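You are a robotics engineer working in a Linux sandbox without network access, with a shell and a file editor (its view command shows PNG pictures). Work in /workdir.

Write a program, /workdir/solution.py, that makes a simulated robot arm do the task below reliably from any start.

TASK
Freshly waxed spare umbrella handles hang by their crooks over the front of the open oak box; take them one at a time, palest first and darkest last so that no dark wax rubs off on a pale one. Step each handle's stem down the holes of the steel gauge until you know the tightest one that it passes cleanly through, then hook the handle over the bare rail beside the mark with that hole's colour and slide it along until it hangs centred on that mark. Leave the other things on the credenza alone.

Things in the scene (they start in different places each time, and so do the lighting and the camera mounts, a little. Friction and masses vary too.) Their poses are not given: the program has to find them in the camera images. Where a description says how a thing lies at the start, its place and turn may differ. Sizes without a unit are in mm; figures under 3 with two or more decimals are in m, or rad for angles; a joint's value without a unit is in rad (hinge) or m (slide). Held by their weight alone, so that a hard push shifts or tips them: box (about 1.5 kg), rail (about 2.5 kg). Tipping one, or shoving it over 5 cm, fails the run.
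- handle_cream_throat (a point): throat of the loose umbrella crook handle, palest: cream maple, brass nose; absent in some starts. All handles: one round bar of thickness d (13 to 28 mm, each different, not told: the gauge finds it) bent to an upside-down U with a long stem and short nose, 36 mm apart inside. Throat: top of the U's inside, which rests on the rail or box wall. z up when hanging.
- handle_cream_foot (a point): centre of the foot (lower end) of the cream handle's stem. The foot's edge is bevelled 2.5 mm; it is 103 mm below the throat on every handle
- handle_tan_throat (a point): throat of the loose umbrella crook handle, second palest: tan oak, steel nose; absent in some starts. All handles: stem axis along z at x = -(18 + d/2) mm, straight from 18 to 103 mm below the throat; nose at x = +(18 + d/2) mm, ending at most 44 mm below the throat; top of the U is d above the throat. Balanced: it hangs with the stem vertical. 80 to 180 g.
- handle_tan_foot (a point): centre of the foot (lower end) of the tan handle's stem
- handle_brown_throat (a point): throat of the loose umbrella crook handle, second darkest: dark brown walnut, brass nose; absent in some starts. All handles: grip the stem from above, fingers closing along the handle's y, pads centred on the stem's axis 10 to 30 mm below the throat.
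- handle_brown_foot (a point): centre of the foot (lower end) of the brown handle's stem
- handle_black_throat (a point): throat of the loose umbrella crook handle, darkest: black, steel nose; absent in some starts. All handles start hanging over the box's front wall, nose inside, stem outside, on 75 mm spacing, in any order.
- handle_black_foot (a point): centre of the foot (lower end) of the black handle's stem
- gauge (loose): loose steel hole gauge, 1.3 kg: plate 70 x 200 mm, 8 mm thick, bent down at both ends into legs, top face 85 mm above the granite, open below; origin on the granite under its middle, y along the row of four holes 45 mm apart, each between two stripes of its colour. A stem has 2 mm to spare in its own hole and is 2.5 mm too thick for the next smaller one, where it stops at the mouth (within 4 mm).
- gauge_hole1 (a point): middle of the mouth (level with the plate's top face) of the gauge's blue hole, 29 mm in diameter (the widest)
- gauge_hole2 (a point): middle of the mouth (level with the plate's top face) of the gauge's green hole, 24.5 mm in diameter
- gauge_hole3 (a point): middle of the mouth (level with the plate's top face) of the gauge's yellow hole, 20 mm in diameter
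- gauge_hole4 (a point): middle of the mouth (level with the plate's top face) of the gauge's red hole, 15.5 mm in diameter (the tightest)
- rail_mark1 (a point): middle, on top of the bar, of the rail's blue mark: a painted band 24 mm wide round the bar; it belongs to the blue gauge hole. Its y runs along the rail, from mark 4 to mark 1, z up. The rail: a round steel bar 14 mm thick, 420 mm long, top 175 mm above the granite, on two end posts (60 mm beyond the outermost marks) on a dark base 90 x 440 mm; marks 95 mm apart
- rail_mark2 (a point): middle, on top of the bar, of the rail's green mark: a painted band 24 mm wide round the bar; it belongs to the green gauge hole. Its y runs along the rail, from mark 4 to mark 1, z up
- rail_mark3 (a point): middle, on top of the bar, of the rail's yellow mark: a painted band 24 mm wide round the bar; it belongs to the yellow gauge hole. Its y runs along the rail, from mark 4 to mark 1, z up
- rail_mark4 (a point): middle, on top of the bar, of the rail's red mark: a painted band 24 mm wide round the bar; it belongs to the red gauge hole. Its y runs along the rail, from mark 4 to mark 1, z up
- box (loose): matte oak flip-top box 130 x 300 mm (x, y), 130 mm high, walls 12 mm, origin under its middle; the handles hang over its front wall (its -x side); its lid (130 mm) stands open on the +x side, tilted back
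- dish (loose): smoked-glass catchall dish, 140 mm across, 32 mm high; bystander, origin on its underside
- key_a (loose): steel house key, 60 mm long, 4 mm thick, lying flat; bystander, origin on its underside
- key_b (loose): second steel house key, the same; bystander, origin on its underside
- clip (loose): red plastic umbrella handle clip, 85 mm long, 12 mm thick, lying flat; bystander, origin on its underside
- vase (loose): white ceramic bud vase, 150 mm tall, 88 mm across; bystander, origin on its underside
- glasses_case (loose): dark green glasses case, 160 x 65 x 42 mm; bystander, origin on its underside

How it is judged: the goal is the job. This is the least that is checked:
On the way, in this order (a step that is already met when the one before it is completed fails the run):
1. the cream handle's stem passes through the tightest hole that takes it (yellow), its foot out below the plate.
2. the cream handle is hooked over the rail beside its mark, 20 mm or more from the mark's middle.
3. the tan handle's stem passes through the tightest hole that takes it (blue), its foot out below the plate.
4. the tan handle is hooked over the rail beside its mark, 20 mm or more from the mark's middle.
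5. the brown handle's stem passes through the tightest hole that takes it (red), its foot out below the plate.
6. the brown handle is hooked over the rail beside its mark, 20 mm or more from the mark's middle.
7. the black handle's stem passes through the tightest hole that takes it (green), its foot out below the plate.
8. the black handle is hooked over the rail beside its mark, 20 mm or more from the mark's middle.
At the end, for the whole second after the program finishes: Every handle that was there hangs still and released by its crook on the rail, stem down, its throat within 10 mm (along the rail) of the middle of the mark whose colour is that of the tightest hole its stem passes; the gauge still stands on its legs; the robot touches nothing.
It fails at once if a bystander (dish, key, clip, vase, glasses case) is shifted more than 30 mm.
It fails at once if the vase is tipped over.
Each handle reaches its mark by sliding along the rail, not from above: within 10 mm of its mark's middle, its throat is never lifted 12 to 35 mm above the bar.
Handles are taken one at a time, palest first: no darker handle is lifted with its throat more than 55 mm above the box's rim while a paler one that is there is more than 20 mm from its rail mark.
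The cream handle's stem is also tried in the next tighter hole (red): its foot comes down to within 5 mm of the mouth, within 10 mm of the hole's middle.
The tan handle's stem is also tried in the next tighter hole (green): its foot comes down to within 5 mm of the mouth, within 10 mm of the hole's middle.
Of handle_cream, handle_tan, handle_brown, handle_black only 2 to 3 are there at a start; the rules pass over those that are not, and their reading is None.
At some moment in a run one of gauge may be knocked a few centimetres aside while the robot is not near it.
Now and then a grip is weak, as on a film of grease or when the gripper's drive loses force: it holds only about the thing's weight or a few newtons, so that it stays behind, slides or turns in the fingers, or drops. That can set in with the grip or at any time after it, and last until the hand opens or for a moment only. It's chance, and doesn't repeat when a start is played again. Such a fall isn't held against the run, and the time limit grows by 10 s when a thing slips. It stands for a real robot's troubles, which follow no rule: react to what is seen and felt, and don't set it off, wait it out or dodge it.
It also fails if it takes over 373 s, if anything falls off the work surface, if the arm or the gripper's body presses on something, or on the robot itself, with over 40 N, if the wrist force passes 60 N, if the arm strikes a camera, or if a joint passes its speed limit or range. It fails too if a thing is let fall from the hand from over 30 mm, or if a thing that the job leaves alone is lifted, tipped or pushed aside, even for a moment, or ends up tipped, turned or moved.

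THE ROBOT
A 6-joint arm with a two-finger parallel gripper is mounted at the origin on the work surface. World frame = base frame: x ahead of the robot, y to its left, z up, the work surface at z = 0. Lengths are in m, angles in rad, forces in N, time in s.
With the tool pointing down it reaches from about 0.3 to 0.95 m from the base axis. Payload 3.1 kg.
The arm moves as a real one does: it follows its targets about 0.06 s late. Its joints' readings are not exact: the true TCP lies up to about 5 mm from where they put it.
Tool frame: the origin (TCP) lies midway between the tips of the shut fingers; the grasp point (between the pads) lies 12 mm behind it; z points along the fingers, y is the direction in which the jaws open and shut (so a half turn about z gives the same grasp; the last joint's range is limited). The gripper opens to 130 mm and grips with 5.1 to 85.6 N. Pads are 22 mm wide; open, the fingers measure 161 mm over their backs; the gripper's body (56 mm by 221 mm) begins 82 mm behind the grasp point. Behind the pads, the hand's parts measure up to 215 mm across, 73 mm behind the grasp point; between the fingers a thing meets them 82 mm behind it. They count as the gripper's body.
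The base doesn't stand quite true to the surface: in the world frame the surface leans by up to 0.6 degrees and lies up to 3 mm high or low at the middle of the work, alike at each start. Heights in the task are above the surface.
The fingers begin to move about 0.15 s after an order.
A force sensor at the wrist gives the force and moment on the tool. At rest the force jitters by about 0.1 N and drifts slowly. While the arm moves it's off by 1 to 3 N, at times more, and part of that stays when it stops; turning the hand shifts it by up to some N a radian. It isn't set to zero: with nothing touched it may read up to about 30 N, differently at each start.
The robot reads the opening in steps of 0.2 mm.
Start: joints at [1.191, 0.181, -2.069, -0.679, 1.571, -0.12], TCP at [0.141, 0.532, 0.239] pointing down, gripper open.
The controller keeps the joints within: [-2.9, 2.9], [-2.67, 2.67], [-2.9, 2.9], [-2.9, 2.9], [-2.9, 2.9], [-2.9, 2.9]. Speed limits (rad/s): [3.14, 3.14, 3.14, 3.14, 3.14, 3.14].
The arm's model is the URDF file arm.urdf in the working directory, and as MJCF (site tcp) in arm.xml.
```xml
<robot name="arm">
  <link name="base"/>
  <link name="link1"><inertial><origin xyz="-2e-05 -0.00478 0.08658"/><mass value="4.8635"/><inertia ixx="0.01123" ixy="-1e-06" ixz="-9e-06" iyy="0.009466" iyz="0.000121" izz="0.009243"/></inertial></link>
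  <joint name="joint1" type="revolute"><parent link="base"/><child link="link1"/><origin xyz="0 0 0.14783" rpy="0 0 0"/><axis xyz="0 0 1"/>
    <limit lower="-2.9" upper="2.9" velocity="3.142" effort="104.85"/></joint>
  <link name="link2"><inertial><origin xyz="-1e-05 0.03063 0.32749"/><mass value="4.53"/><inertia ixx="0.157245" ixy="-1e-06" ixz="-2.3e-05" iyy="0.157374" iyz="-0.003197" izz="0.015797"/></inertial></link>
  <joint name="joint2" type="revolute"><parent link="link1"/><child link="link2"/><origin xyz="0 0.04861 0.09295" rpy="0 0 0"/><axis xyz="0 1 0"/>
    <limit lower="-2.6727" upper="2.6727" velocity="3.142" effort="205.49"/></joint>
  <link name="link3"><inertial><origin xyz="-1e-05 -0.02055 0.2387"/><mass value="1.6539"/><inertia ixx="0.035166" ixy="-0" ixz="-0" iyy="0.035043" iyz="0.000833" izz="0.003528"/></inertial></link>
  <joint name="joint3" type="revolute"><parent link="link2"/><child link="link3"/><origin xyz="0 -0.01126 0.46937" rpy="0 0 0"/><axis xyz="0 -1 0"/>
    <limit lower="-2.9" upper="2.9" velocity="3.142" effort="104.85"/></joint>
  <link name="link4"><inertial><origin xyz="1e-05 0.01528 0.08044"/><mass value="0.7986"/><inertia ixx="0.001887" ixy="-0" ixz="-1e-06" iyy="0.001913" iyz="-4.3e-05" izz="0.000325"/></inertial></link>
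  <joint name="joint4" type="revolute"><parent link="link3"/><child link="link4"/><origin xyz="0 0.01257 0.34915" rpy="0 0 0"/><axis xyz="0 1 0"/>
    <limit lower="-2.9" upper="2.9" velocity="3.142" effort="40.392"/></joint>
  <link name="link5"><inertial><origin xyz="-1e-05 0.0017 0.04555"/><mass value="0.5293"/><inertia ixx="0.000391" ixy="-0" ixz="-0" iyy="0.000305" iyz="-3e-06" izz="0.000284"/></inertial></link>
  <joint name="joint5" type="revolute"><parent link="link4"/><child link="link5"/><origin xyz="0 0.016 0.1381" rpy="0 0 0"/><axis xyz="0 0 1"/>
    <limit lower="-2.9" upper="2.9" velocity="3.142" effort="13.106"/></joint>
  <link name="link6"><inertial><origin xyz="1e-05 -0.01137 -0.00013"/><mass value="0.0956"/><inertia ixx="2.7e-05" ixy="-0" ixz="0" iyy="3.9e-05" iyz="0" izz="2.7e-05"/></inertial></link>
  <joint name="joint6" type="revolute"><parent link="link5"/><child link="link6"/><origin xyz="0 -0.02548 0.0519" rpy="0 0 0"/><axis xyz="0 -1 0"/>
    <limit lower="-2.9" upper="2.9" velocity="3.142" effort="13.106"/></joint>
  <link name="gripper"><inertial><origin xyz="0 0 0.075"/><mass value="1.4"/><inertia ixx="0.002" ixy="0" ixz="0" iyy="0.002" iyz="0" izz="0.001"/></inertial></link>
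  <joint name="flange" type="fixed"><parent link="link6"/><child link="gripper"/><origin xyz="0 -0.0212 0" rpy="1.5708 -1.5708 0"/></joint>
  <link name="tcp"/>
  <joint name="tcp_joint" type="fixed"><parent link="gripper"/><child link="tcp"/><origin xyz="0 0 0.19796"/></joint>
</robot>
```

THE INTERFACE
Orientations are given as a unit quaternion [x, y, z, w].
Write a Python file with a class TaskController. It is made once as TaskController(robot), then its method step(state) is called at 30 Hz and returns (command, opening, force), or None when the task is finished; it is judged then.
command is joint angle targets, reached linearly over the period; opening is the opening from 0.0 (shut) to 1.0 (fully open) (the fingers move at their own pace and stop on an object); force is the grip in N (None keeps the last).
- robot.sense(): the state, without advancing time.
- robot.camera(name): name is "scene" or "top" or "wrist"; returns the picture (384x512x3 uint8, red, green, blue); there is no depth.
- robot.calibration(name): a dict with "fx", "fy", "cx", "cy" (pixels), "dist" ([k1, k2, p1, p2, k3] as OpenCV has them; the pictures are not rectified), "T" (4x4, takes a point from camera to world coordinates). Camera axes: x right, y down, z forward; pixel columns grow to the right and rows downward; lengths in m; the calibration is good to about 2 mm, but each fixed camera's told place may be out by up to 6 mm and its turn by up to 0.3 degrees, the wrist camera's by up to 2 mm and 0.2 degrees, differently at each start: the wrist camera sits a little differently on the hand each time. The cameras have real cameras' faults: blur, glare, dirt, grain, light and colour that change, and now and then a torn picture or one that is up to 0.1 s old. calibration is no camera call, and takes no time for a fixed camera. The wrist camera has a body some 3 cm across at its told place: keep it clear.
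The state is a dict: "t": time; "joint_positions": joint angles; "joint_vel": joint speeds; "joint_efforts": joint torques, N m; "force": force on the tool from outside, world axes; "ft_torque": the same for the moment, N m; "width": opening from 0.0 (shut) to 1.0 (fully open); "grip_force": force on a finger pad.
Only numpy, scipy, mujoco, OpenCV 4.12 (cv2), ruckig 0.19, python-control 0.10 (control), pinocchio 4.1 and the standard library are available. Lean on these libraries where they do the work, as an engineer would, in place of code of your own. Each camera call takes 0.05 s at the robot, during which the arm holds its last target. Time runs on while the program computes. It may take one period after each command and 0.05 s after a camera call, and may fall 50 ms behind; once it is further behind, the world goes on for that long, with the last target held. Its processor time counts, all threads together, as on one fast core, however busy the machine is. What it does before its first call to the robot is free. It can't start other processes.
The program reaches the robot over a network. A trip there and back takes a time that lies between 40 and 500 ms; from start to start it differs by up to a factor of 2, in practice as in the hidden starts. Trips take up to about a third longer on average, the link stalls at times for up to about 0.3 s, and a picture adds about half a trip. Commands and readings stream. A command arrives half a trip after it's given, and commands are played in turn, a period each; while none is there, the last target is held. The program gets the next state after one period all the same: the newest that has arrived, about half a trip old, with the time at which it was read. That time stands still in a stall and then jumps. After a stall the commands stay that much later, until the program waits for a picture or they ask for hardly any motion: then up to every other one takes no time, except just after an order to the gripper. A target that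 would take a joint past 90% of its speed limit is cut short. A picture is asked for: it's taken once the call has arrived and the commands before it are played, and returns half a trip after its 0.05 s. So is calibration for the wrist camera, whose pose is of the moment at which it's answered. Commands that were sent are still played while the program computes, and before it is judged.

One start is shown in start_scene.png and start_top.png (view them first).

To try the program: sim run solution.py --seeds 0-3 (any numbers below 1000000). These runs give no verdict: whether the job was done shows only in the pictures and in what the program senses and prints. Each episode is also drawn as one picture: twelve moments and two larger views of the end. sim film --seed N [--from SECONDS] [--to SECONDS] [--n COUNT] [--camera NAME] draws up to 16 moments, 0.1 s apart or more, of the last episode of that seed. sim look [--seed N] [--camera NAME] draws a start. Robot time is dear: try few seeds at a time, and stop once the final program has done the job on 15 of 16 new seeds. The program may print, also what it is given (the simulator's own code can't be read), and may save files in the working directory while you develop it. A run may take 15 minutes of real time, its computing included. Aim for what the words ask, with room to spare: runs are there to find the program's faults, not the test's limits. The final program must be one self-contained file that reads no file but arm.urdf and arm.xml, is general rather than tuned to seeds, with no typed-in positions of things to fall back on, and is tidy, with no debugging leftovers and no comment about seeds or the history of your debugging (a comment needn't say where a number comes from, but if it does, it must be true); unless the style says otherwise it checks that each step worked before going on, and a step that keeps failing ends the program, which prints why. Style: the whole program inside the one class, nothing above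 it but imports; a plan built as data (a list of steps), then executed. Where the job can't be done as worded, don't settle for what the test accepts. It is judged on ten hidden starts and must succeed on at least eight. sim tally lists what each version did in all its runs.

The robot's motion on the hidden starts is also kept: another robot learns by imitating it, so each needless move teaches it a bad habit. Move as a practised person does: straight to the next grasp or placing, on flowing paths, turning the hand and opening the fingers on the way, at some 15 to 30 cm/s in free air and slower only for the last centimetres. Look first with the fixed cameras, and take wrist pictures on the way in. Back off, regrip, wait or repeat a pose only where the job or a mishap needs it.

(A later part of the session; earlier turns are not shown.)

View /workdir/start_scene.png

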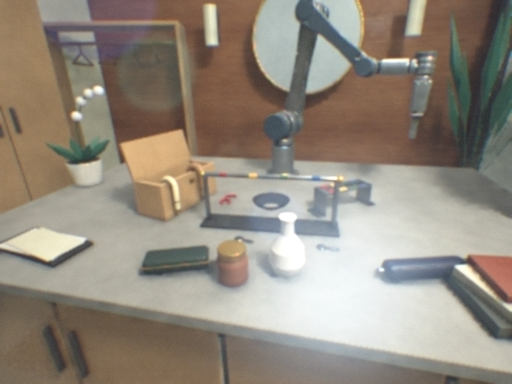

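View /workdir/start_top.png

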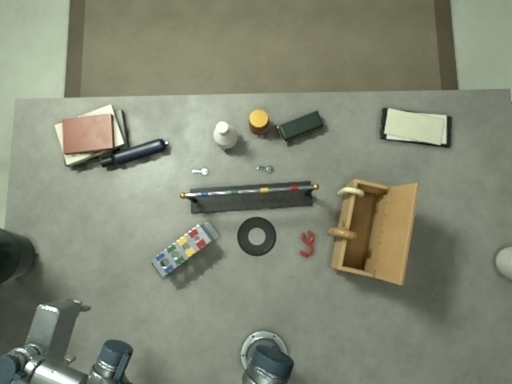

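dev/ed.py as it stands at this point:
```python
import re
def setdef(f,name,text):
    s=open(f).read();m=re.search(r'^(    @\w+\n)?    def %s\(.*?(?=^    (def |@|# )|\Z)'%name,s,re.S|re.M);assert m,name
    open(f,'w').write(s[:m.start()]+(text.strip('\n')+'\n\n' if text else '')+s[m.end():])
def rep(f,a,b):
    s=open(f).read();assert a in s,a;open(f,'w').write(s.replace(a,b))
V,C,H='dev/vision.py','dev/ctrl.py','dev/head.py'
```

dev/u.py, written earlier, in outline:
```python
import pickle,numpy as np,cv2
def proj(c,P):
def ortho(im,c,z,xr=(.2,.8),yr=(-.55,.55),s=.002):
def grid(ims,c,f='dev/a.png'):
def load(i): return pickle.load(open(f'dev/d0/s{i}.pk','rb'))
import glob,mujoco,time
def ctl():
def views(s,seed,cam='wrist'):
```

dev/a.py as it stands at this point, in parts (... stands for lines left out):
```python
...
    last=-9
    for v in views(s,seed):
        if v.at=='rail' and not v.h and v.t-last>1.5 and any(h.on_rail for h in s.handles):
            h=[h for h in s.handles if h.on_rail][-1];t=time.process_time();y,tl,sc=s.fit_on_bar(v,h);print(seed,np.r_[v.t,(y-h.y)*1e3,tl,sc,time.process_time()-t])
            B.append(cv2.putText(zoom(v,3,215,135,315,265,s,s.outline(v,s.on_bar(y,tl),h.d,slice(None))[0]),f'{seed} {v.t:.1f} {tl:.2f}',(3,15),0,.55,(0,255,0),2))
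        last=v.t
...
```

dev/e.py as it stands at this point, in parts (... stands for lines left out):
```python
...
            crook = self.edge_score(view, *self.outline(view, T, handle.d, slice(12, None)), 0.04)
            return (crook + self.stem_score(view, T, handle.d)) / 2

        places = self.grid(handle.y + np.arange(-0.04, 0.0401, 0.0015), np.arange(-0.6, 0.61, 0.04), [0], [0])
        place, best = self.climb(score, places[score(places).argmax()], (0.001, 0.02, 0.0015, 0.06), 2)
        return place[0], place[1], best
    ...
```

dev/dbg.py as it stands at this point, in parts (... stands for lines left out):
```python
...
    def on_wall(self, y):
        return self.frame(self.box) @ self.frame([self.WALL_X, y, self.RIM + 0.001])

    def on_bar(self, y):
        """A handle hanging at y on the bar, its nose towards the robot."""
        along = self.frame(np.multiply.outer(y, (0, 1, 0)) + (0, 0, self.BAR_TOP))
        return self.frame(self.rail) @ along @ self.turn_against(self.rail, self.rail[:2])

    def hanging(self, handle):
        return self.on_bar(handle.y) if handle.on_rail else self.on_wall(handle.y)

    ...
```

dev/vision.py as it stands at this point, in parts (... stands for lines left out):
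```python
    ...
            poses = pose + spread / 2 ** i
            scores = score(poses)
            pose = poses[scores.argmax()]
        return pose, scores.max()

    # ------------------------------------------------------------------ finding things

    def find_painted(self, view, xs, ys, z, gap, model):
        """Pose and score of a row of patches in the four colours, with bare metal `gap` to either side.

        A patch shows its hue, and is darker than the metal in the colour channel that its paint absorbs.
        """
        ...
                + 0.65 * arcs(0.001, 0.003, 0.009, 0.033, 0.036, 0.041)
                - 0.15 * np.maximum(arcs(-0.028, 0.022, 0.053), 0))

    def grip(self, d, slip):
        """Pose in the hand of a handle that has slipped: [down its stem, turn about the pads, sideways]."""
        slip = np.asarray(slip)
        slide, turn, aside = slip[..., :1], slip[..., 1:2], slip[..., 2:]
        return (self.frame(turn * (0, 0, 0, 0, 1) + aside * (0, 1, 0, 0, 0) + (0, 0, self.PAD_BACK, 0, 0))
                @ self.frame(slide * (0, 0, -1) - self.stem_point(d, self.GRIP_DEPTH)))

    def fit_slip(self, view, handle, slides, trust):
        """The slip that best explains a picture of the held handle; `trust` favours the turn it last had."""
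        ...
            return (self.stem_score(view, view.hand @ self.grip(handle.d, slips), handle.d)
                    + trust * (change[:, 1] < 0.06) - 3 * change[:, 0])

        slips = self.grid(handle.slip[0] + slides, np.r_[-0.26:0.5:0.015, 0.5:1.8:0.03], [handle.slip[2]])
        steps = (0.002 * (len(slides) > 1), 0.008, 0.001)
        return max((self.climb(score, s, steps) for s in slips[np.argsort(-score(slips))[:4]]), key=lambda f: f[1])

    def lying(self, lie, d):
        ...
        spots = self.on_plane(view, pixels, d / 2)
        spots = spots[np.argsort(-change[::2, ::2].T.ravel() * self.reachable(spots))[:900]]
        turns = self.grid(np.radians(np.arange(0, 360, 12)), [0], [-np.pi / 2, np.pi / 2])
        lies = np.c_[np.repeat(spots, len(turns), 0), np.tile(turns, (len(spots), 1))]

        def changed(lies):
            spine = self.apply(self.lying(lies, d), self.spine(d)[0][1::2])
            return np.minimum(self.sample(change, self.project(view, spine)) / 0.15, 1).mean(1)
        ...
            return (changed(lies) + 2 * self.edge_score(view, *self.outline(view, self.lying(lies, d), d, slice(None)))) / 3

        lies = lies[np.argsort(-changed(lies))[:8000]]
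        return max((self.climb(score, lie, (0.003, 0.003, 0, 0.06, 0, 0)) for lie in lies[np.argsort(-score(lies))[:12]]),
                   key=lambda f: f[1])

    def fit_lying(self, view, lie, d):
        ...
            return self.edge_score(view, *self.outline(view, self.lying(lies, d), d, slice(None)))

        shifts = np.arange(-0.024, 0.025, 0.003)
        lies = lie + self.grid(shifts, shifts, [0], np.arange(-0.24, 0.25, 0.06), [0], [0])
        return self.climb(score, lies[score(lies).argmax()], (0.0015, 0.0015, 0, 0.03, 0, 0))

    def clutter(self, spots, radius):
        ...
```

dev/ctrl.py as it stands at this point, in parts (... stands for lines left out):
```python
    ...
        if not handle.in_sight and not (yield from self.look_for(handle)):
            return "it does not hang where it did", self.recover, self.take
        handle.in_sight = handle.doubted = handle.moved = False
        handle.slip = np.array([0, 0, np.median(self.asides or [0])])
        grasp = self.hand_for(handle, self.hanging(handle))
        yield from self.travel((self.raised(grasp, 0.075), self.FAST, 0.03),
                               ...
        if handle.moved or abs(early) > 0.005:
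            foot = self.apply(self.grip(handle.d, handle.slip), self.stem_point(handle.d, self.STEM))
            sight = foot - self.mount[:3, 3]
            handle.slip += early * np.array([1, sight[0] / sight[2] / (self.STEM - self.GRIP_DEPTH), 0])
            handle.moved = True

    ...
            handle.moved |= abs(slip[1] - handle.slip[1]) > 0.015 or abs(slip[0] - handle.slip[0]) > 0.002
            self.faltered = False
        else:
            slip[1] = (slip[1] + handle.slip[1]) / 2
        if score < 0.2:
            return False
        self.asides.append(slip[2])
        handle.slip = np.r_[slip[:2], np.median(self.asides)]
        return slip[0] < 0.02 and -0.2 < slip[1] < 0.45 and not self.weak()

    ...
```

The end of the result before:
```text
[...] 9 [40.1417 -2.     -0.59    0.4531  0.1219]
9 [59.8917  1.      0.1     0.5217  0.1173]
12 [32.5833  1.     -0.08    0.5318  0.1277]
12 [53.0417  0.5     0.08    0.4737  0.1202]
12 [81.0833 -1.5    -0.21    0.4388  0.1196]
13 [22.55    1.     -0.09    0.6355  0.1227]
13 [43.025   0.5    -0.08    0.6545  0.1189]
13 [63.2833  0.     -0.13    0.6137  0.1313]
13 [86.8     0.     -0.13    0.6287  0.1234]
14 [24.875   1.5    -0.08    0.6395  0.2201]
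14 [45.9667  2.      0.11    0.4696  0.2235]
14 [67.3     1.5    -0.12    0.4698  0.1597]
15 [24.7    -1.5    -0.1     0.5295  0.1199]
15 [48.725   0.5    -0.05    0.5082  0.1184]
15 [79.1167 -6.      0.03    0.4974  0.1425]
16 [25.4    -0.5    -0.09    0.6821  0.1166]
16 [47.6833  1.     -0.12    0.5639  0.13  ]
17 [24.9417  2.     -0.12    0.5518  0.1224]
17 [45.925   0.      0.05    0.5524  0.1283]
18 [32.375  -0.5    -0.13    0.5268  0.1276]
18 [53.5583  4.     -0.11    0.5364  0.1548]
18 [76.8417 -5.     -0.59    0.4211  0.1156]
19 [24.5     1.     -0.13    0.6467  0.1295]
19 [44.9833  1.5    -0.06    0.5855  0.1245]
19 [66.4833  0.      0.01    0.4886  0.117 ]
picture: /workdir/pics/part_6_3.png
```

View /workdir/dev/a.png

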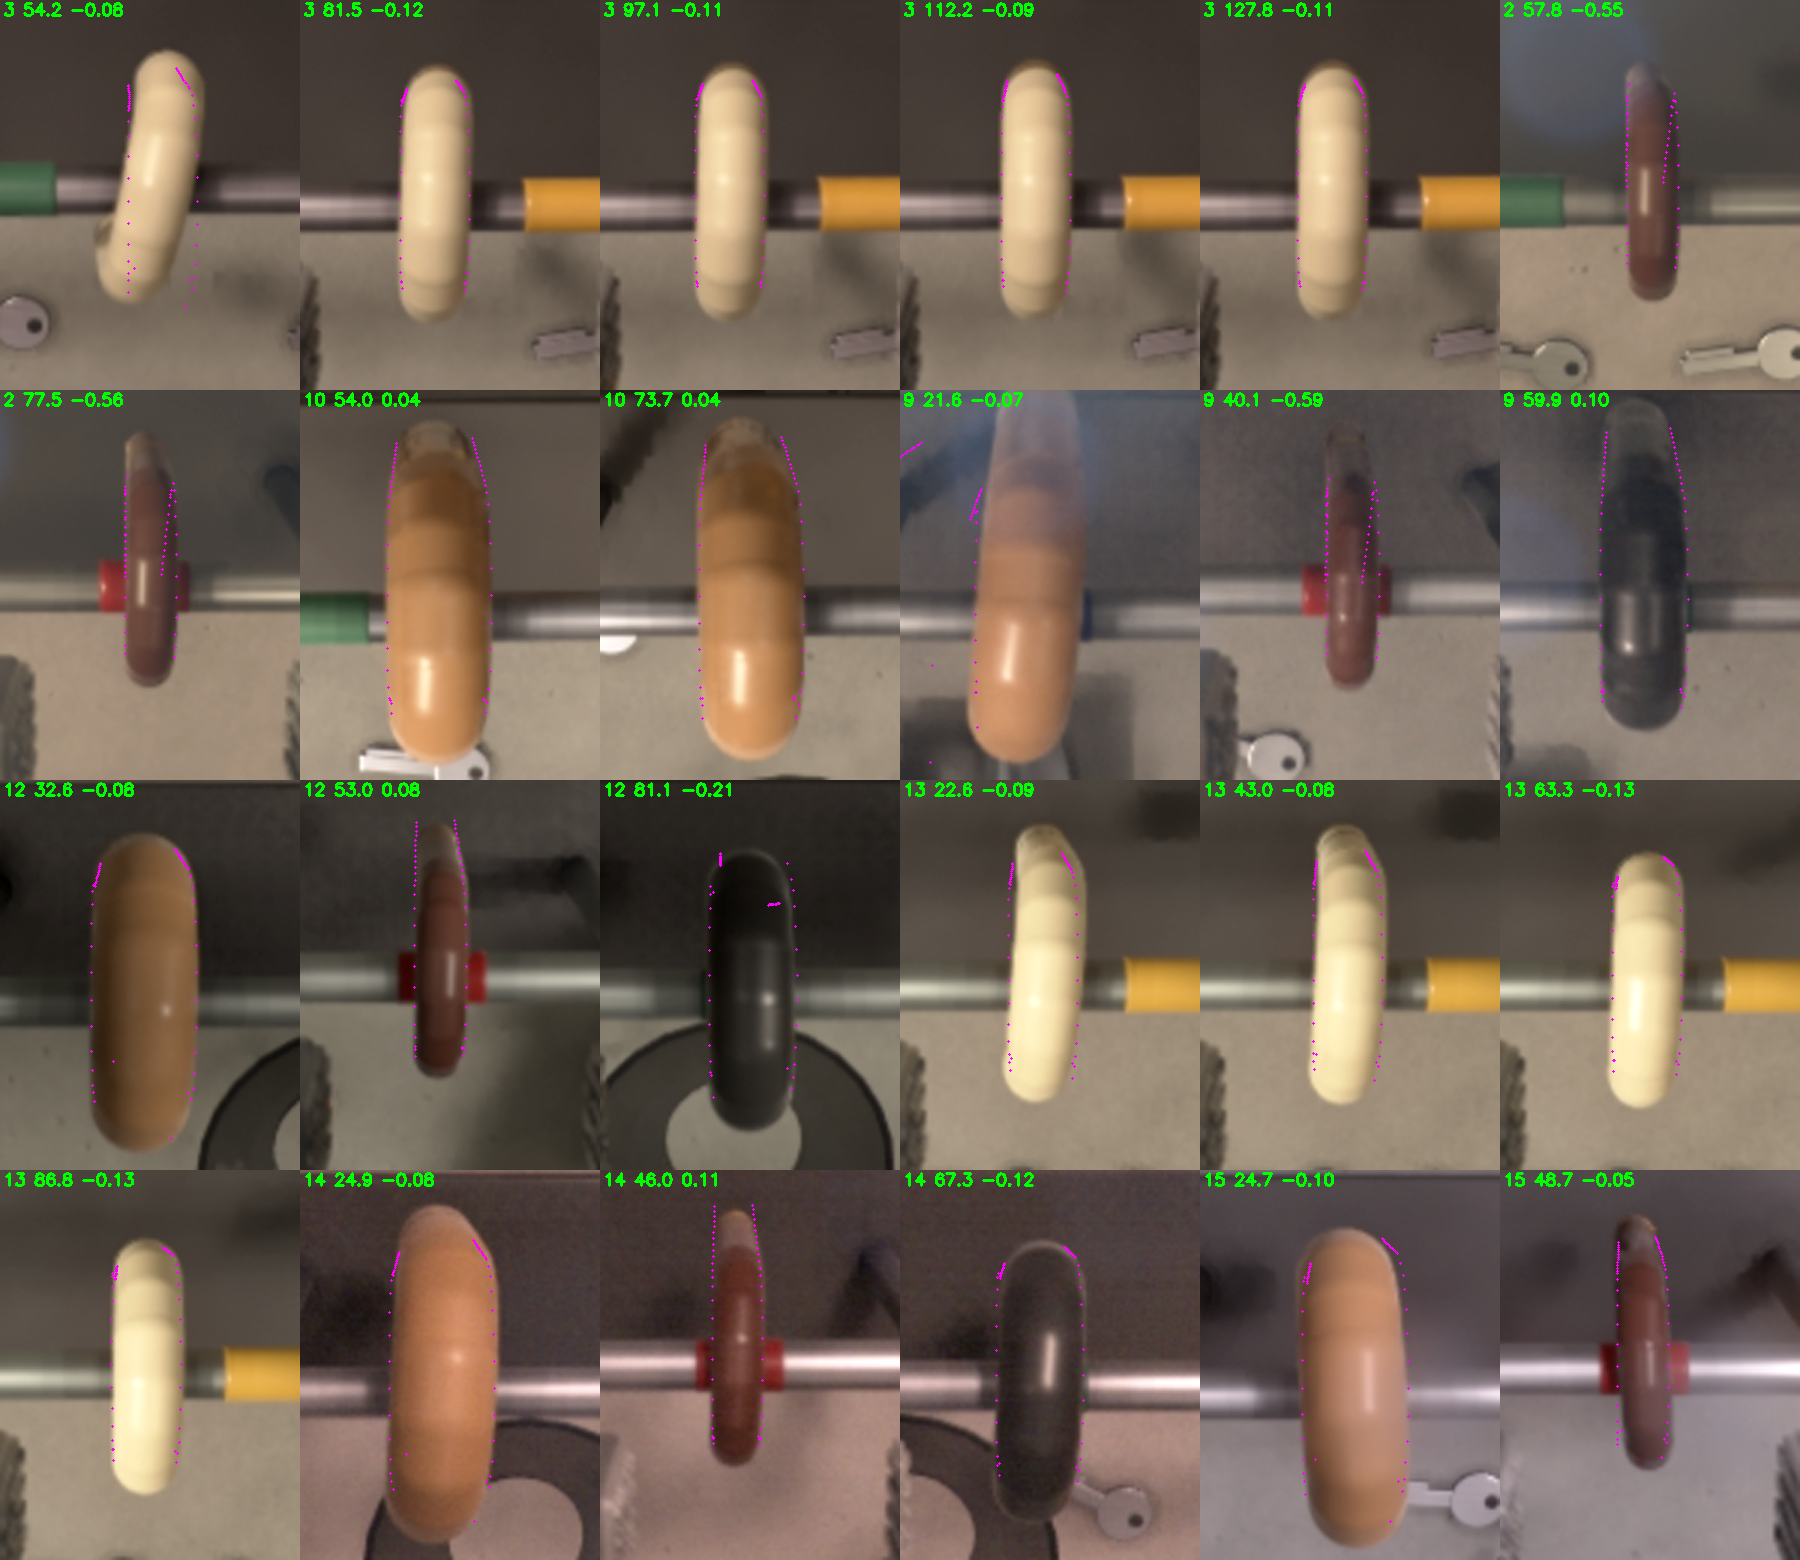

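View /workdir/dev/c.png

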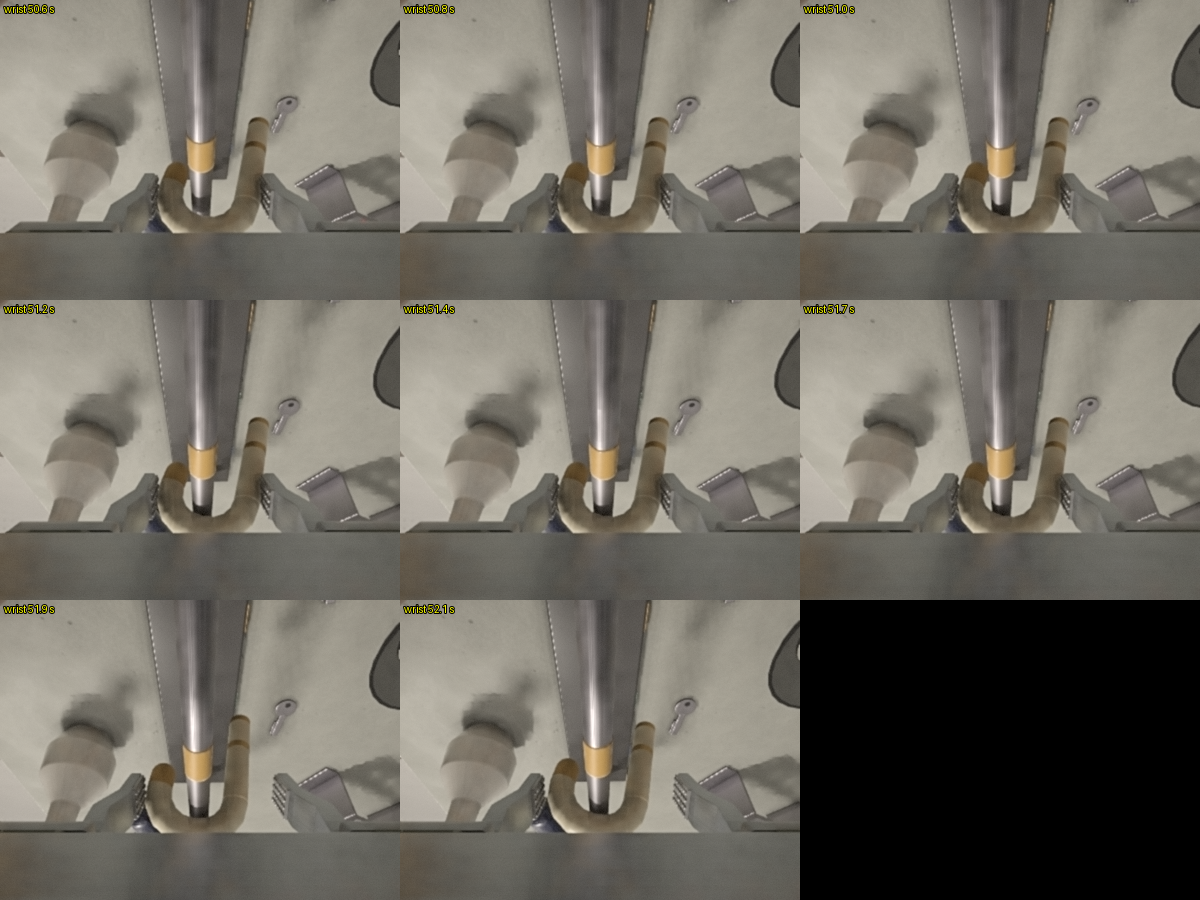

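```bash
cd /workdir; cat > dev/e.py <<'E'
from ed import *
setdef(V,'fit_on_bar','''
    def find_on_bar(self, view, handle):
        """Where along the bar the handle hangs, if it is near where it was left: a list of one place or none."""
        places = self.grid(handle.y + np.arange(-0.04, 0.0401, 0.0005), np.arange(-0.15, 0.16, 0.03))
        T = self.on_bar(places[:, 0]) @ self.frame(places[:, 1:] * (0, 0, 0, 1))
        scores = self.edge_score(view, *self.outline(view, T, handle.d, np.r_[4, 8, 12:23]), 0.04)
        self.note("on bar", places[scores.argmax()], scores.max())
        return [places[scores.argmax(), 0]] if scores.max() > 0.25 else []
''')
s=open(C).read();a=s.index("                places = self.grid(handle.y");b=s.index("            else:\n                ys = [h.y")
open(C,'w').write(s[:a]+"                ys = self.find_on_bar(view, handle)\n"+s[b:])
setdef(C,'on_bar','''
    def on_bar(self, y):
        """A handle hanging at y on the bar, its nose towards the robot."""
        along = self.frame(np.multiply.outer(y, (0, 1, 0)) + (0, 0, self.BAR_TOP))
        return self.frame(self.rail) @ along @ self.turn_against(self.rail, self.rail[:2])
''')
setdef(V,'lying','''
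    def lying(self, lie):
        """Frame of a handle on its side, from its lie: the pose of the centre of its crook."""
        return self.frame(lie) @ self.frame([0, 0, self.CROOK])
''')
for f in(C,V):
    s=re.sub(r'self\.lying\(([\w.]+), (handle\.)?d\)',r'self.lying(\1)',open(f).read());open(f,'w').write(s)
rep(V,"np.tile(turns, (len(spots), 1))]\n","np.tile(turns, (len(spots), 1))]\n        lies[:, :3] = self.apply(self.frame(lies), [-self.stem_point(d, 0.04)])[:, 0]\n")
rep(V,'''np.arange(-0.24, 0.25, 0.06), [0], [0])
        return self.climb(score, lies[score(lies).argmax()], (0.0015, 0.0015, 0, 0.03, 0, 0))''','''np.radians(np.arange(0, 360, 5)), [0], [0, np.pi])
        return self.best_climb(score, lies, 6, (0.0015, 0.0015, 0, 0.03, 0, 0))''')
rep(V,'''max((self.climb(score, lie, (0.003, 0.003, 0, 0.06, 0, 0)) for lie in lies[np.argsort(-score(lies))[:12]]),
                   key=lambda f: f[1])''',"self.best_climb(score, lies, 12, (0.003, 0.003, 0, 0.06, 0, 0))")
rep(V,"max((self.climb(score, s, steps) for s in slips[np.argsort(-score(slips))[:4]]), key=lambda f: f[1])","self.best_climb(score, slips, 4, steps)")
rep(V,"        return pose, scores.max()\n",'''        return pose, scores.max()

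    def best_climb(self, score, poses, count, steps):
        """The best result of climbing from the `count` best of these poses."""
        starts = poses[np.argsort(-score(poses))[:count]]
        return max((self.climb(score, pose, steps) for pose in starts), key=lambda found: found[1])
''')
setdef(V,'grip','''
    def grip(self, d, slip):
        """Pose in the hand of a handle with this slip: [slide down its stem, turn about the pads, x, y]."""
        slip = np.asarray(slip)
        pads = slip[..., 1:] @ np.eye(5)[[4, 0, 1]] + (0, 0, self.PAD_BACK, 0, 0)
        return self.frame(pads) @ self.frame(slip[..., :1] * (0, 0, -1) - self.stem_point(d, self.GRIP_DEPTH))
''')
rep(V,"0.5:1.8:0.03], [handle.slip[2]])","0.5:1.8:0.03], *handle.slip[2:, None])")
rep(V,"0.008, 0.001)","0.008, 0, 0.001)")
rep(C,"np.array([0, 0, np.median","np.array([0, 0, 0, np.median")
rep(C,"self.GRIP_DEPTH), 0])","self.GRIP_DEPTH), 0, 0])")
rep(C,"            slip[1] = (slip[1] + handle.slip[1]) / 2\n",'''            # A foot that is only a little out means that the pads closed a little off the stem's axis.
            slip[2] -= 0.6 * (slip[1] - handle.slip[1]) * (self.STEM - self.GRIP_DEPTH)
            slip[1] = handle.slip[1]
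''')
rep(C,"append(slip[2])","append(slip[3])")
rep(C,"np.r_[slip[:2], np.median","np.r_[slip[:3], np.median")
E
python dev/e.py; cat > dev/a.py <<'E'
from u import *
s=ctl()
for seed in (2,3,10):
    W=list(views(s,seed,'top'));s.first_view=W[0];print(s.find_lying(W[2],s.handles[0].d))
    for v in list(views(s,seed))[1:2]:
        h=s.handles[0];print(' ',s.fit_lying(v,s.find_lying(W[2],h.d)[0]+(0,0,.004,0,0,0),h.d))
E
python dev/a.py; cat dev/head.py dev/ctrl.py
```

```text
(array([0.478 , 0.0503, 0.0066, 3.4855, 0.    , 1.5708]), np.float64(0.6905941957237864))
  (array([0.4488, 0.021 , 0.0106, 3.3805, 0.    , 1.5708]), np.float64(0.0))
(array([0.284 , 0.0537, 0.009 , 3.426 , 0.    , 1.5708]), np.float64(0.5958894061564457))
  (array([0.2548, 0.0245, 0.013 , 3.321 , 0.    , 1.5708]), np.float64(0.0))
(array([ 0.1149,  0.1901,  0.0135,  3.7399,  0.    , -1.5708]), np.float64(0.7453908168343824))
  (array([0.1438, 0.1676, 0.0175, 3.6799, 0.    , 1.5708]), np.float64(0.024774821286294546))
from types import SimpleNamespace

import cv2
import mujoco
import numpy as np
import ruckig
from scipy.optimize import least_squares
from scipy.spatial.transform import Rotation


class TaskController:
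    """Gauges umbrella handles, palest first, and hangs each on its mark on the rail.

    A pose is [x, y, z, yaw, pitch, roll]. The hand's frame lies at the TCP with z up the fingers
    and x away from the wrist camera, so a handle that is held properly has the hand's axes.
    """

    DT = 1 / 30

    # Hand
    SPAN = 0.130
    PAD_BACK = 0.012
    PAD_GIVE = 0.001
    JAW_ROOM = 0.034
    GRIP_FORCE = 70.0
    TOOL_TO_HAND = np.diag([-1.0, 1.0, -1.0, 1.0])

    # Handle, measured from its throat
    CROOK = 0.018
    STEM = 0.103
    NOSE = 0.044
    GRIP_DEPTH = 0.017
    THICKNESSES = np.arange(0.0135, 0.028, 0.0015)

    # Gauge and rail, from the widest hole to the tightest
    COLOURS = ("blue", "green", "yellow", "red")
    HUES = np.radians([215, 130, 45, 0])
    HOLE_SIZE = np.array([0.029, 0.0245, 0.020, 0.0155])
    HOLE_Y = 0.045 * np.array([1.5, 0.5, -0.5, -1.5])
    MARK_Y = 0.095 * np.array([1.5, 0.5, -0.5, -1.5])
    PLATE_TOP = 0.085
    BAR_TOP = 0.175
    BAR_RADIUS = 0.007

    # Box
    RIM = 0.130
    WALL_X = -0.059

    # Motion
    FAST = 0.30
    NEAR = 0.12
    LOOK_Z = 0.285
    CARRY_Z = 0.31
    TRIES = 6

    def __init__(self, robot):
        cv2.setNumThreads(1)
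        self.robot = robot
        self.model = mujoco.MjModel.from_xml_path("arm.xml")
        self.data = mujoco.MjData(self.model)
        self.state = robot.sense()
        self.q = np.array(self.state["joint_positions"], float)
        self.pose = self.pose_of(self.hand(), near=self.q[0] - self.q[5] + np.pi)
        self.lenses = {name: robot.calibration(name) for name in ("top", "scene", "wrist")}
        self.mount = np.linalg.inv(self.hand()) @ self.lenses["wrist"]["T"]
        self.opening = self.SPAN
        self.forces = []
        self.home = self.pose.copy()
        self.box = self.gauge = self.rail = self.first_view = None
        self.handles = []
        self.held = None
        self.faltered = False
        self.asides = []
        self.program = self.run()

    def step(self, state):
        self.state = state
        self.forces = self.forces[-14:] + [np.array(state["force"])]
        self.faltered |= self.weak()
        try:
            next(self.program)
        except StopIteration:
            return None
        self.q = self.solve(self.pose, self.q)
        return self.q, self.opening / self.SPAN, self.GRIP_FORCE

    # ------------------------------------------------------------------ plan

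    def run(self):
        if (yield from self.execute([(self.survey, None), (self.sort_handles, None)])):
            plan = [(action, handle) for handle in self.handles
                    for action in (self.take, self.measure, self.hook, self.slide, self.release)]
            if (yield from self.execute(plan + [(self.settle, self.handles[-1])])):
                print("Done: every handle hangs on its mark.")

    def execute(self, plan):
        """Runs (action, handle) steps. An action that fails returns why, and the actions that make up for it."""
        failures = {}
        while plan:
            action, handle = plan.pop(0)
            fault = yield from (action(handle) if handle else action())
            if fault:
                why, *remedy = fault
                label = action.__name__ + (f" ({handle.name})" if handle else "")
                failures[label] = failures.get(label, 0) + 1
                print(f"{self.state['t']:.1f} s, {label}: {why}")
                if failures[label] >= self.TRIES or not remedy:
                    print(f"Stopped: {label} cannot be done: {why}")
                    return False
                plan[:0] = [(cure, handle) for cure in remedy]
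        return True

    # ------------------------------------------------------------------ steps

    def survey(self):
        """Finds the box, the gauge and the rail with the fixed cameras."""
        yield
        top, side = self.fixed_view("top"), self.fixed_view("scene")
        found = {"box": self.find_box(top, side), "gauge": self.find_gauge(top), "rail": self.find_rail(top)}
        self.note([round(f[1],2) for f in found.values()])
        for name, least in (("box", 0.35), ("gauge", 0.33), ("rail", 0.42)):
            if found[name][1] < least:
                yield from self.wait(1.0)
                return f"the {name} is not seen", self.survey
        self.box, self.gauge, self.rail = (pose for pose, _ in found.values())
        self.first_view = top

    def sort_handles(self):
        """Looks into the box on the way in and lists its handles, palest first."""
        self.opening = 0.06
        yield from self.travel(*self.route(self.over_box(0)))
        seen = (yield from self.look_at_box())[:3]
        if len(seen) < 2:
            return "fewer than two handles are seen", self.sort_handles
        self.handles = sorted(seen, key=lambda h: -self.paleness(h.rgb))
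        for i, handle in enumerate(self.handles):
            handle.name, handle.in_sight = f"handle {i + 1}", i == 0
            handle.hole, handle.on_rail = None, False
        self.rail[2] = self.gauge[2] = self.box[2]

    @staticmethod
    def paleness(rgb):
        """Brightness, with a little credit for warmth: that tells dark brown from a glossy black."""
        return np.log(rgb.mean()) + np.clip(np.log(rgb[0] / rgb[2]), 0, 0.5) * np.interp(rgb.mean(), (60, 140), (1.5, 0))

    def take(self, handle):
        """Grips the handle's stem where it hangs."""
        self.opening = handle.d + self.JAW_ROOM
        if not handle.in_sight and not (yield from self.look_for(handle)):
            return "it does not hang where it did", self.recover, self.take
        handle.in_sight = handle.doubted = handle.moved = False
        handle.slip = np.array([0, 0, 0, np.median(self.asides or [0])])
        grasp = self.hand_for(handle, self.hanging(handle))
        yield from self.travel((self.raised(grasp, 0.075), self.FAST, 0.03),
                               (self.raised(grasp, 0.012), 0.18, 0.002), (grasp, 0.04, 0))
        if not (yield from self.close(handle, handle.d, meanwhile=self.watch_gauge)):
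            return "the fingers did not close on the stem", self.take
        handle.d = self.width() + self.PAD_GIVE

    def measure(self, handle):
        """Steps the stem down the gauge, from the hole that the fingers suggest to the one that stops it."""
        likely = self.likely_hole(handle)
        lookout = self.over_hole(handle, likely, 0.06, short=0.045)
        yield from self.travel(*self.route(lookout))
        view = yield from self.wrist_view()
        if not self.check_grip(view, handle):
            return self.regrip(self.measure)
        if not self.track_gauge(view):
            yield from self.travel((self.raised(self.over_hole(handle, likely, 0.06, short=0.1), 0.15), self.FAST, 0))
            self.track_gauge((yield from self.wrist_view()))
            return "the gauge is not where it was", self.measure
        passed, way_out = None, []
        margin = 0.01 if handle.moved else 0.0
        for hole in range(len(self.HOLE_SIZE))[likely:likely + 2]:
            mouth = self.over_hole(handle, hole, 0)
            yield from self.travel(*way_out, (self.raised(mouth, 0.015 + margin), 0.18, 0.008),
                                   (self.raised(mouth, 0.004 + margin), self.NEAR, 0))
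            speed, patience = (0.014, 0.8) if hole == likely else (0.009, 0.2)
            stopped = yield from self.lower(mouth[2] - 0.019 - margin / 2, speed, patience)
            self.note("hole", hole, stopped, (self.hand()[:3, 3] - mouth[:3]) * 1000)
            if stopped:
                self.learn_slide(handle, self.hand()[2, 3] - mouth[2] + 0.002)
                break
            gauge, match = self.fit_edges((yield from self.wrist_view(0)), self.gauge_edges(), self.gauge, (4, 2))
            self.note("in hole", (gauge - self.gauge) * 1000, match)
            if match < 0.45 or np.linalg.norm((gauge - self.gauge)[:2]) > 0.005:
                break
            passed = hole
            way_out = [(np.r_[self.pose[:2], mouth[2] + 0.015 + margin, self.pose[3:]], self.NEAR, 0.008)]
        if passed != likely or self.faltered or self.lost():
            if handle.doubted or self.lost():
                return self.regrip(self.measure)
            handle.doubted = self.faltered = True
            return "the reading is in doubt", self.measure
        handle.hole = passed
        print(f"{handle.name}: the tightest hole it passes is {self.COLOURS[passed]}")

    def hook(self, handle):
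        """Lowers the crook onto the bare bar beside its mark."""
        beside, turn = self.beside_mark(handle.hole), handle.slip[1]
        yield from self.travel(*self.route(self.over_bar(handle, beside)))
        view = yield from self.wrist_view()
        felt = self.faltered
        if not self.check_grip(view, handle):
            return self.regrip(self.hook) if felt else self.regrip(self.measure, self.hook)
        if not felt and abs(handle.slip[1] - turn) > 0.06:
            return "it may have slipped while it was gauged", self.measure, self.hook
        if not self.track_rail(view):
            return "the rail is not seen from close by", self.hook
        handle.on_rail, handle.y = True, beside
        seat = self.hand_for(handle, self.hanging(handle))
        margin = 0.015 if handle.moved else 0.007
        over = np.r_[seat[:2], self.pose[2] - 0.015, seat[3:]]
        yield from self.travel((over, self.FAST, 0.03), (self.raised(seat, margin), 0.2, 0))
        touched = yield from self.lower(seat[2] - margin - 0.004, 0.008, 0.05)
        self.note("seat", touched, (self.hand()[:3, 3] - seat[:3]) * 1000)
        high = self.hand()[2, 3] - seat[2]
        if not touched or self.faltered:
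            self.faltered = True
            if not self.check_grip((yield from self.wrist_view()), handle):
                return self.regrip()
            if not touched or high > margin - 0.001:
                return "the crook did not settle on the bar", self.hook

    def slide(self, handle):
        """Eases the pressure off the bar and slides the crook along it to the mark."""
        eased, centred = self.pose.copy(), self.hand_for(handle, self.on_bar(self.MARK_Y[handle.hole]))
        eased[2], centred[2] = self.hand()[2, 3] + (0.0022, 0.0008)
        nearly = np.r_[0.2 * eased[:2] + 0.8 * centred[:2], centred[2] + 0.0005, centred[3:]]
        yield from self.travel((eased, self.NEAR, 0.0005), (nearly, 0.05, 0.0005), (centred, 0.015, 0))
        yield from self.until(lambda: np.linalg.norm(self.hand()[:2, 3] - centred[:2]) < 0.0015, 0.6)

    def release(self, handle):
        """Lets go, rises, and sees that the handle hangs on its mark."""
        yield from self.let_go()
        mark = handle.y = self.MARK_Y[handle.hole]
        if not (yield from self.look_for(handle)):
            return "it does not hang on the rail", self.recover, self.take, self.hook, self.slide, self.release
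        self.note("hung", handle.y - mark)
        if abs(handle.y - mark) > 0.006:
            return "it hangs off the middle of its mark", self.settle, self.take, self.slide, self.release

    def settle(self, handle):
        """Watches the foot of a handle on the rail until it has stopped swinging."""
        foot = self.apply(self.hanging(handle), self.stem_point(handle.d, self.STEM - 0.01))
        start, first, places = self.state["t"], None, []
        while self.state["t"] < start + 10:
            yield from self.wait(0.04 + 0.07 * (len(places) % 3))
            view = self.hand_view(self.robot.camera("wrist"))
            patch = cv2.getRectSubPix(view.tone, (44, 56), tuple(self.project(view, foot)))
            patch = cv2.resize(patch, None, fx=5, fy=5, interpolation=cv2.INTER_CUBIC)
            if first is None:
                first = patch[60:-60, 40:-40]
            places.append(cv2.minMaxLoc(cv2.matchTemplate(patch, first, cv2.TM_CCOEFF_NORMED))[3])
            if len(places) >= 4 and np.ptp(places[-4:], axis=0).max() <= 3:
                self.note("still", self.state["t"] - start, np.array(places).T - [[40], [60]])
                return None
        self.note("swing", np.array(places).T - [[40], [60]])
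        return "it is still swinging", self.settle

    # ------------------------------------------------------------------ mishaps

    def regrip(self, *then):
        """What went wrong with the grip, and the actions that lead to a good one and on from there."""
        if self.lost():
            self.held = None
            return "it has slipped out of the fingers", self.recover, self.take, *then
        return "it is not held truly", self.set_down, self.take, *then

    def learn_slide(self, handle, early):
        """A foot that touches early has slid down, and what looked like a turn was partly that slide."""
        if handle.moved or abs(early) > 0.005:
            foot = self.apply(self.grip(handle.d, handle.slip), self.stem_point(handle.d, self.STEM))
            sight = foot - self.mount[:3, 3]
            handle.slip += early * np.array([1, sight[0] / sight[2] / (self.STEM - self.GRIP_DEPTH), 0, 0])
            handle.moved = True

    def set_down(self, handle):
        """Hangs a handle that has slipped in the fingers on the bare bar, so that it can be gripped afresh."""
        beside = self.beside_mark(self.likely_hole(handle))
        yield from self.travel(*self.route(self.over_bar(handle, beside)))
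        view = yield from self.wrist_view()
        if not self.lost():
            self.check_grip(view, handle)
            self.track_rail(view)
            handle.on_rail, handle.y = True, beside
            yield from self.hang_askew(handle)
        if self.lost():
            self.held = None
            return "it has slipped out of the fingers", self.recover
        yield from self.let_go()
        if not (yield from self.look_for(handle)):
            return "it does not hang on the rail", self.recover
        return (yield from self.settle(handle))

    def hang_askew(self, handle):
        """Leans the hand against the handle's turn, and brings the bar in through the crook's opening."""
        turn = handle.slip[1]
        left = turn - np.clip(turn, -0.3, 0.6)
        around_bar = (self.hanging(handle) @ self.frame([0, 0, -self.BAR_RADIUS, 0, left])
< truncated lines 307-436 >
...  def weak(self):
        return self.held is not None and self.state["grip_force"] < 0.85 * self.GRIP_FORCE

    # ------------------------------------------------------------------ looking

    def fixed_view(self, name):
        return self.make_view(self.robot.camera(name), self.lenses[name], self.lenses[name]["T"])

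    def wrist_view(self, calm=0.13):
        """A wrist picture with the hand at rest and its own parts masked."""
        yield from self.wait(calm)
        image = self.robot.camera("wrist")
        self.state = self.robot.sense()
        return self.hand_view(image)

    def hand_view(self, image):
        in_hand = SimpleNamespace(T=self.mount, lens=self.lenses["wrist"])
        hidden = np.zeros(image.shape[:2], np.float32)
        half = self.width() / 2
        finger = np.vstack([self.grid([-x, x], [half, half + y], [z])
                            for x, y, z in ((0.011, 0.013, -0.001), (0.014, 0.022, 0.035), (0.014, 0.04, 0.06))])
        for part in (finger, finger * (1, -1, 1), self.grid([-0.03, 0.03], [-0.12, 0.12], [0.087])):
            cv2.fillConvexPoly(hidden, cv2.convexHull(self.project(in_hand, part).astype(np.int32)), 1)
        view = self.make_view(image, in_hand.lens, self.hand() @ self.mount, hidden)
        view.hand = self.hand()
        return view

    def look_at_box(self):
        view = yield from self.wrist_view()
        box, match = self.fit_box(view, self.box)
        self.note("box", box, match)
        if match < 0.35:
            return []
        self.box = box
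        found = self.find_handles(view, box)
        self.note([np.r_[h.y, h.d, h.score, h.rgb.round()] for h in found])
        return found

    def track_rail(self, view):
        rail, clarity = self.fit_rail(view, self.rail)
        self.note("rail", rail, clarity)
        if clarity > 0.15:
            self.rail = rail
        return clarity > 0.15

    def look_for(self, handle):
        """Looks down at where the handle last hung; True, with its place brought up to date, if it is there."""
        yield from self.travel(*self.route(self.over_bar(handle, handle.y) if handle.on_rail
                                           else self.over_box(handle.y / 2)))
        for _ in range(3):
            if handle.on_rail:
                view = yield from self.wrist_view()
                self.track_rail(view)
                ys = self.find_on_bar(view, handle)
            else:
                ys = [h.y for h in (yield from self.look_at_box()) if abs(h.y - handle.y) < 0.04]
            if ys:
                handle.y, handle.in_sight = ys[0], True
                return True
        return False

    def watch_gauge(self):
        """Checks with the top camera whether the gauge has been moved."""
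        gauge, score = self.find_gauge(self.fixed_view("top"))
        if score > 0.45 and 0.02 < np.linalg.norm((gauge - self.gauge)[:2]) < 0.15:
            self.note("gauge moved", gauge, score)
            self.gauge = np.r_[gauge[:2], self.gauge[2], gauge[3]]

    def track_gauge(self, view):
        gauge, match = self.fit_edges(view, self.gauge_edges(), self.find_gauge(view)[0])
        self.note("gauge", gauge, match)
        found = match > 0.6 and np.linalg.norm((gauge - self.gauge)[:3]) < 0.15 and abs(gauge[2]) < 0.018
        if found:
            self.gauge = gauge
        return found

    def check_grip(self, view, handle):
        """Sees how the handle sits in the fingers; True if the job can go on with that grip."""
        if self.lost():
            return False
        slip, score = self.fit_slip(view, handle, np.zeros(1), 0.08)
        self.note("held", slip, score)
        if self.faltered or abs(slip[1] - handle.slip[1]) > 0.05:
            slip, score = self.fit_slip(view, handle, np.arange(-0.008, 0.037, 0.004), 0.01)
            self.note("slip", slip, score)
            handle.moved |= abs(slip[1] - handle.slip[1]) > 0.015 or abs(slip[0] - handle.slip[0]) > 0.002
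            self.faltered = False
        else:
            # A foot that is only a little out means that the pads closed a little off the stem's axis.
            slip[2] -= 0.6 * (slip[1] - handle.slip[1]) * (self.STEM - self.GRIP_DEPTH)
            slip[1] = handle.slip[1]
        if score < 0.2:
            return False
        self.asides.append(slip[3])
        handle.slip = np.r_[slip[:3], np.median(self.asides)]
        return slip[0] < 0.02 and -0.2 < slip[1] < 0.45 and not self.weak()

    # ------------------------------------------------------------------ places

    def on_wall(self, y):
        return self.frame(self.box) @ self.frame([self.WALL_X, y, self.RIM + 0.001])

    def on_bar(self, y):
        """A handle hanging at y on the bar, its nose towards the robot."""
        along = self.frame(np.multiply.outer(y, (0, 1, 0)) + (0, 0, self.BAR_TOP))
        return self.frame(self.rail) @ along @ self.turn_against(self.rail, self.rail[:2])

    def hanging(self, handle):
        return self.on_bar(handle.y) if handle.on_rail else self.on_wall(handle.y)

    def likely_hole(self, handle):
        return max(0, int(np.sum(self.HOLE_SIZE > handle.d)) - 1)

    def beside_mark(self, mark):
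        """A place on the bare bar next to a mark, on the side away from the nearer post."""
        return self.MARK_Y[mark] - 0.033 * np.sign(self.MARK_Y[mark])

    def over_bar(self, handle, y):
        """Hand pose above the rail, far enough short of it that neither fingers nor stem hide the bar."""
        short = 0.055 if self.held else 0.02
        pose = self.pose_of(self.on_bar(y) @ self.frame(self.stem_point(handle.d, 0) + (short, 0, 0)))
        pose[2] = self.clear_height()
        return pose

    def clear_height(self):
        """Height of the hand at which it, and what it holds, passes over the handles on the rail."""
        return self.CARRY_Z + max(0.0, self.held.slip[0]) if self.held else self.LOOK_Z - 0.015

    def turn_against(self, pose, direction):
        """No turn or a half turn: whichever sets the pose's x axis against this direction."""
        return self.frame([0, 0, 0, np.pi * (self.frame(pose)[:2, 0] @ direction > 0)])

    def over_box(self, y):
        return self.pose_of(self.frame(self.box) @ self.frame([self.WALL_X + 0.01, y, self.LOOK_Z]))

    def over_hole(self, handle, hole, height, short=0.0):
        """Hand pose that puts the foot over a hole, or short of it, with the row of holes across the picture."""
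        foot = self.frame(self.gauge) @ self.frame([0, self.HOLE_Y[hole], self.PLATE_TOP + height])
        outward = self.unit(self.gauge[:2])
        camera_side = -self.frame(self.pose)[:2, 0]
        foot = foot @ self.turn_against(self.gauge, outward + 0.5 * camera_side if short else camera_side)
        return self.hand_for(handle, foot @ self.frame((short, 0, 0) - self.stem_point(handle.d, self.STEM)))

    def hand_for(self, handle, T):
        return self.pose_of(T @ np.linalg.inv(self.grip(handle.d, handle.slip)))

    @staticmethod
    def raised(pose, height):
        return pose + (0, 0, height, 0, 0, 0)

    def route(self, goal, speed=FAST):
        """Legs that go up, across above the box, the rail and what hangs on them, and down to the goal."""
        if np.linalg.norm((goal - self.pose) * (1, 1, 0, 0.05, 0.05, 0.05)) < 0.005:
            return [(goal, speed, 0)]
        way = self.apply(np.linalg.inv(self.frame(self.rail)), np.linspace(self.pose[:3], goal[:3], 30))
        by_rail = np.any((np.abs(way[:, 0]) < 0.13) & (np.abs(way[:, 1]) < 0.31))
        z = self.clear_height() - (0 if by_rail else 0.05)
        up, over = (np.r_[p[:2], max(z, p[2]), p[3:]] for p in (self.pose, goal))
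        return [(up, speed, 0.05), (over, speed, 0.05), (goal, speed, 0)]

    def floor_grasp(self, point, heading, lean):
        """Hand pose with the fingertips on the granite and the pads on either side of a point."""
        height = 0.011 * abs(np.sin(lean))
        ahead = np.tan(lean) * (point[2] - self.box[2] - height)
        xy = point[:2] - ahead * np.array([np.cos(heading), np.sin(heading)])
        return self.pose_of(self.frame(np.r_[xy, self.box[2] + height, heading, lean]))

    def crook_grasp(self, lie, d):
        T = self.lying(lie)
        return self.floor_grasp(self.apply(T, (0, 0, -0.022)), np.arctan2(T[1, 2], T[0, 2]), 0.95)

    def clearance(self, pose, opening):
        """Least distance from the hand, camera and wrist to the box, gauge, rail and hung handles."""
        parts = np.vstack([self.grid([-0.011, 0.011], [-opening / 2 - 0.012, opening / 2 + 0.012], [0, 0.03, 0.06]),
                           self.grid([-0.028, 0, 0.028], np.linspace(-0.11, 0.11, 12), np.linspace(0.094, 0.2, 6)),
                           self.grid([-0.04, 0, 0.04], [-0.04, 0, 0.04], [0.22, 0.26]),
                           self.mount[:3, 3] + self.grid(*[[-0.015, 0.015]] * 3)])
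        blocks = [(self.box, (0, 0, 0.065), (0.065, 0.15, 0.065)), (self.box, (0.08, 0, 0.19), (0.025, 0.15, 0.07)),
                  (self.box, (-0.06, 0, 0.09), (0.045, 0.135, 0.07)), (self.gauge, (0, 0, 0.043), (0.035, 0.11, 0.043)),
                  (self.rail, (0, 0, 0.168), (0.009, 0.225, 0.009))]
        blocks += [(self.rail, (0, y, 0.09), (0.01, 0.01, 0.09)) for y in (-0.203, 0.203)]
        blocks += [(self.rail, (0, h.y, 0.137), (0.045, 0.014, 0.065)) for h in self.handles if h.on_rail]
        points = self.apply(self.frame(pose), parts)
        return min((np.abs(self.apply(np.linalg.inv(self.frame(owner)), points) - centre) - half).max(1).min()
                   for owner, centre, half in blocks)

    def has_room(self, pose, opening, margin=1):
        """True if the hand is clear at this pose, and the arm reaches it with its wrist well above the granite."""
        if min(self.clearance(self.raised(pose, z), opening) for z in np.arange(0, 0.2, 0.02)) < 0.007 * margin:
            return False
        q = self.q
        for between in np.linspace(self.pose, pose, 80):
            q = self.solve(between, q)
        reached = np.abs(self.hand(q) - self.frame(pose)).max() < 0.002
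        return (reached and self.data.body("link4").xpos[2] > 0.16 + 0.015 * margin
                and np.all(np.abs(q) < self.model.jnt_range[:, 1] - 0.08 * margin))

    # ------------------------------------------------------------------ arm

    def hand(self, q=None):
        """The hand's frame at these joint angles, or as last read."""
        self.data.qpos[:] = self.state["joint_positions"] if q is None else q
        mujoco.mj_kinematics(self.model, self.data)
        site, T = self.data.site("tcp"), np.eye(4)
        T[:3, :3], T[:3, 3] = site.xmat.reshape(3, 3), site.xpos
        return T @ self.TOOL_TO_HAND

    def width(self):
        return self.state["width"] * self.SPAN

    def pose_of(self, T, near=None):
        """Pose of a hand frame, its yaw counted from `near`: by default the middle of the wrist's range there."""
        yaw, pitch, roll = Rotation.from_matrix(T[:3, :3]).as_euler("ZYX")
        if near is None:
            near = np.arctan2(T[1, 3], T[0, 3]) + np.pi
        return np.r_[T[:3, 3], near + self.wrap(yaw - near), pitch, roll]

    def solve(self, pose, q):
        """Joint angles near q that give this pose."""
        goal, J = self.frame(pose), np.zeros((6, 6))
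        for _ in range(3):
            T = self.hand(q)
            mujoco.mj_comPos(self.model, self.data)
            mujoco.mj_jacSite(self.model, self.data, J[:3], J[3:], self.model.site("tcp").id)
            error = np.r_[goal[:3, 3] - T[:3, 3], cv2.Rodrigues(goal[:3, :3] @ T[:3, :3].T)[0].ravel()]
            change = np.linalg.solve(J.T @ J + 1e-5 * np.eye(6), J.T @ error)
            q = np.clip(q + change / max(1, np.abs(change).max() / 0.028), *(0.99 * self.model.jnt_range.T))
        return q

    def profile(self, length, speed):
        """Distance covered after each period of a jerk-limited move from rest to rest."""
        order, path = ruckig.InputParameter(1), ruckig.Trajectory(1)
        order.current_position, order.target_position = [0.0], [length]
        order.max_velocity, order.max_acceleration, order.max_jerk = [speed], [0.9], [6.0]
        ruckig.Ruckig(1).calculate(order, path)
        return np.array([path.at_time(t)[0][0] for t in np.arange(self.DT, path.duration, self.DT)] + [length])

    def travel(self, *legs):
        """Flows through (pose, speed, blend) legs: each starts when the last has `blend` left to go.

        It brakes to a stop if the handle in the hand is lost.
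        """
        start = last = self.pose
        moves, tick = [], 0
        for pose, speed, blend in legs:
            move = pose - last
            length = max(np.linalg.norm(move[:3]), 0.2 * np.linalg.norm(move[3:]))
            if length > 1e-5:
                done = self.profile(length, speed)
                moves.append((move, np.r_[np.zeros(tick), done / length]))
                tick += int(np.sum(length - done > blend))
                last = pose
        tick, pace = -1.0, 1.0
        while tick < max((len(share) for _, share in moves), default=0) - 1:
            if pace < 1 or self.lost():
                pace -= 0.1
                if pace < 0.05 or tick < 0:
                    return
            tick += pace
            self.pose = start + sum(move * np.interp(tick, np.arange(len(share)), share) for move, share in moves)
            yield

    def lower(self, bottom, speed, patience):
        """Feels its way down to a height, yielding sideways. True if something stops it for `patience` seconds."""
        top, pressed = self.pose[2], 0.0
        unloaded = np.median(self.forces, axis=0)
        for _ in range(round(12 / self.DT)):
            if self.lost():
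                break
            z = self.hand()[2, 3]
            arriving = z > top + 0.001
            if z > top - 0.001 and not pressed:
                unloaded = np.median(self.forces, axis=0)
            force = np.median(self.forces[-3:], axis=0) - unloaded
            if force[2] > 3 and not arriving:
                pressed += self.DT
                if pressed > patience:
                    return True
            elif z < bottom + 0.003:
                return False
            else:
                pressed = 0.0
                lead = min(z, top) - min(0.005, 0.45 * speed)
                self.pose[2] = min(self.pose[2], max(self.pose[2] - speed * self.DT, lead, bottom))
            if z < top - 0.002:
                push = np.linalg.norm(force[:2])
                self.pose[:2] += self.unit(force[:2]) * np.clip(push - 1, 0, 8) * 0.0005 * self.DT
            yield
        return True

    def wait(self, seconds):
        yield from self.until(lambda: False, seconds)

    def until(self, condition, seconds):
        for _ in range(round(seconds / self.DT)):
            if condition():
                return True
            yield
        return False
```

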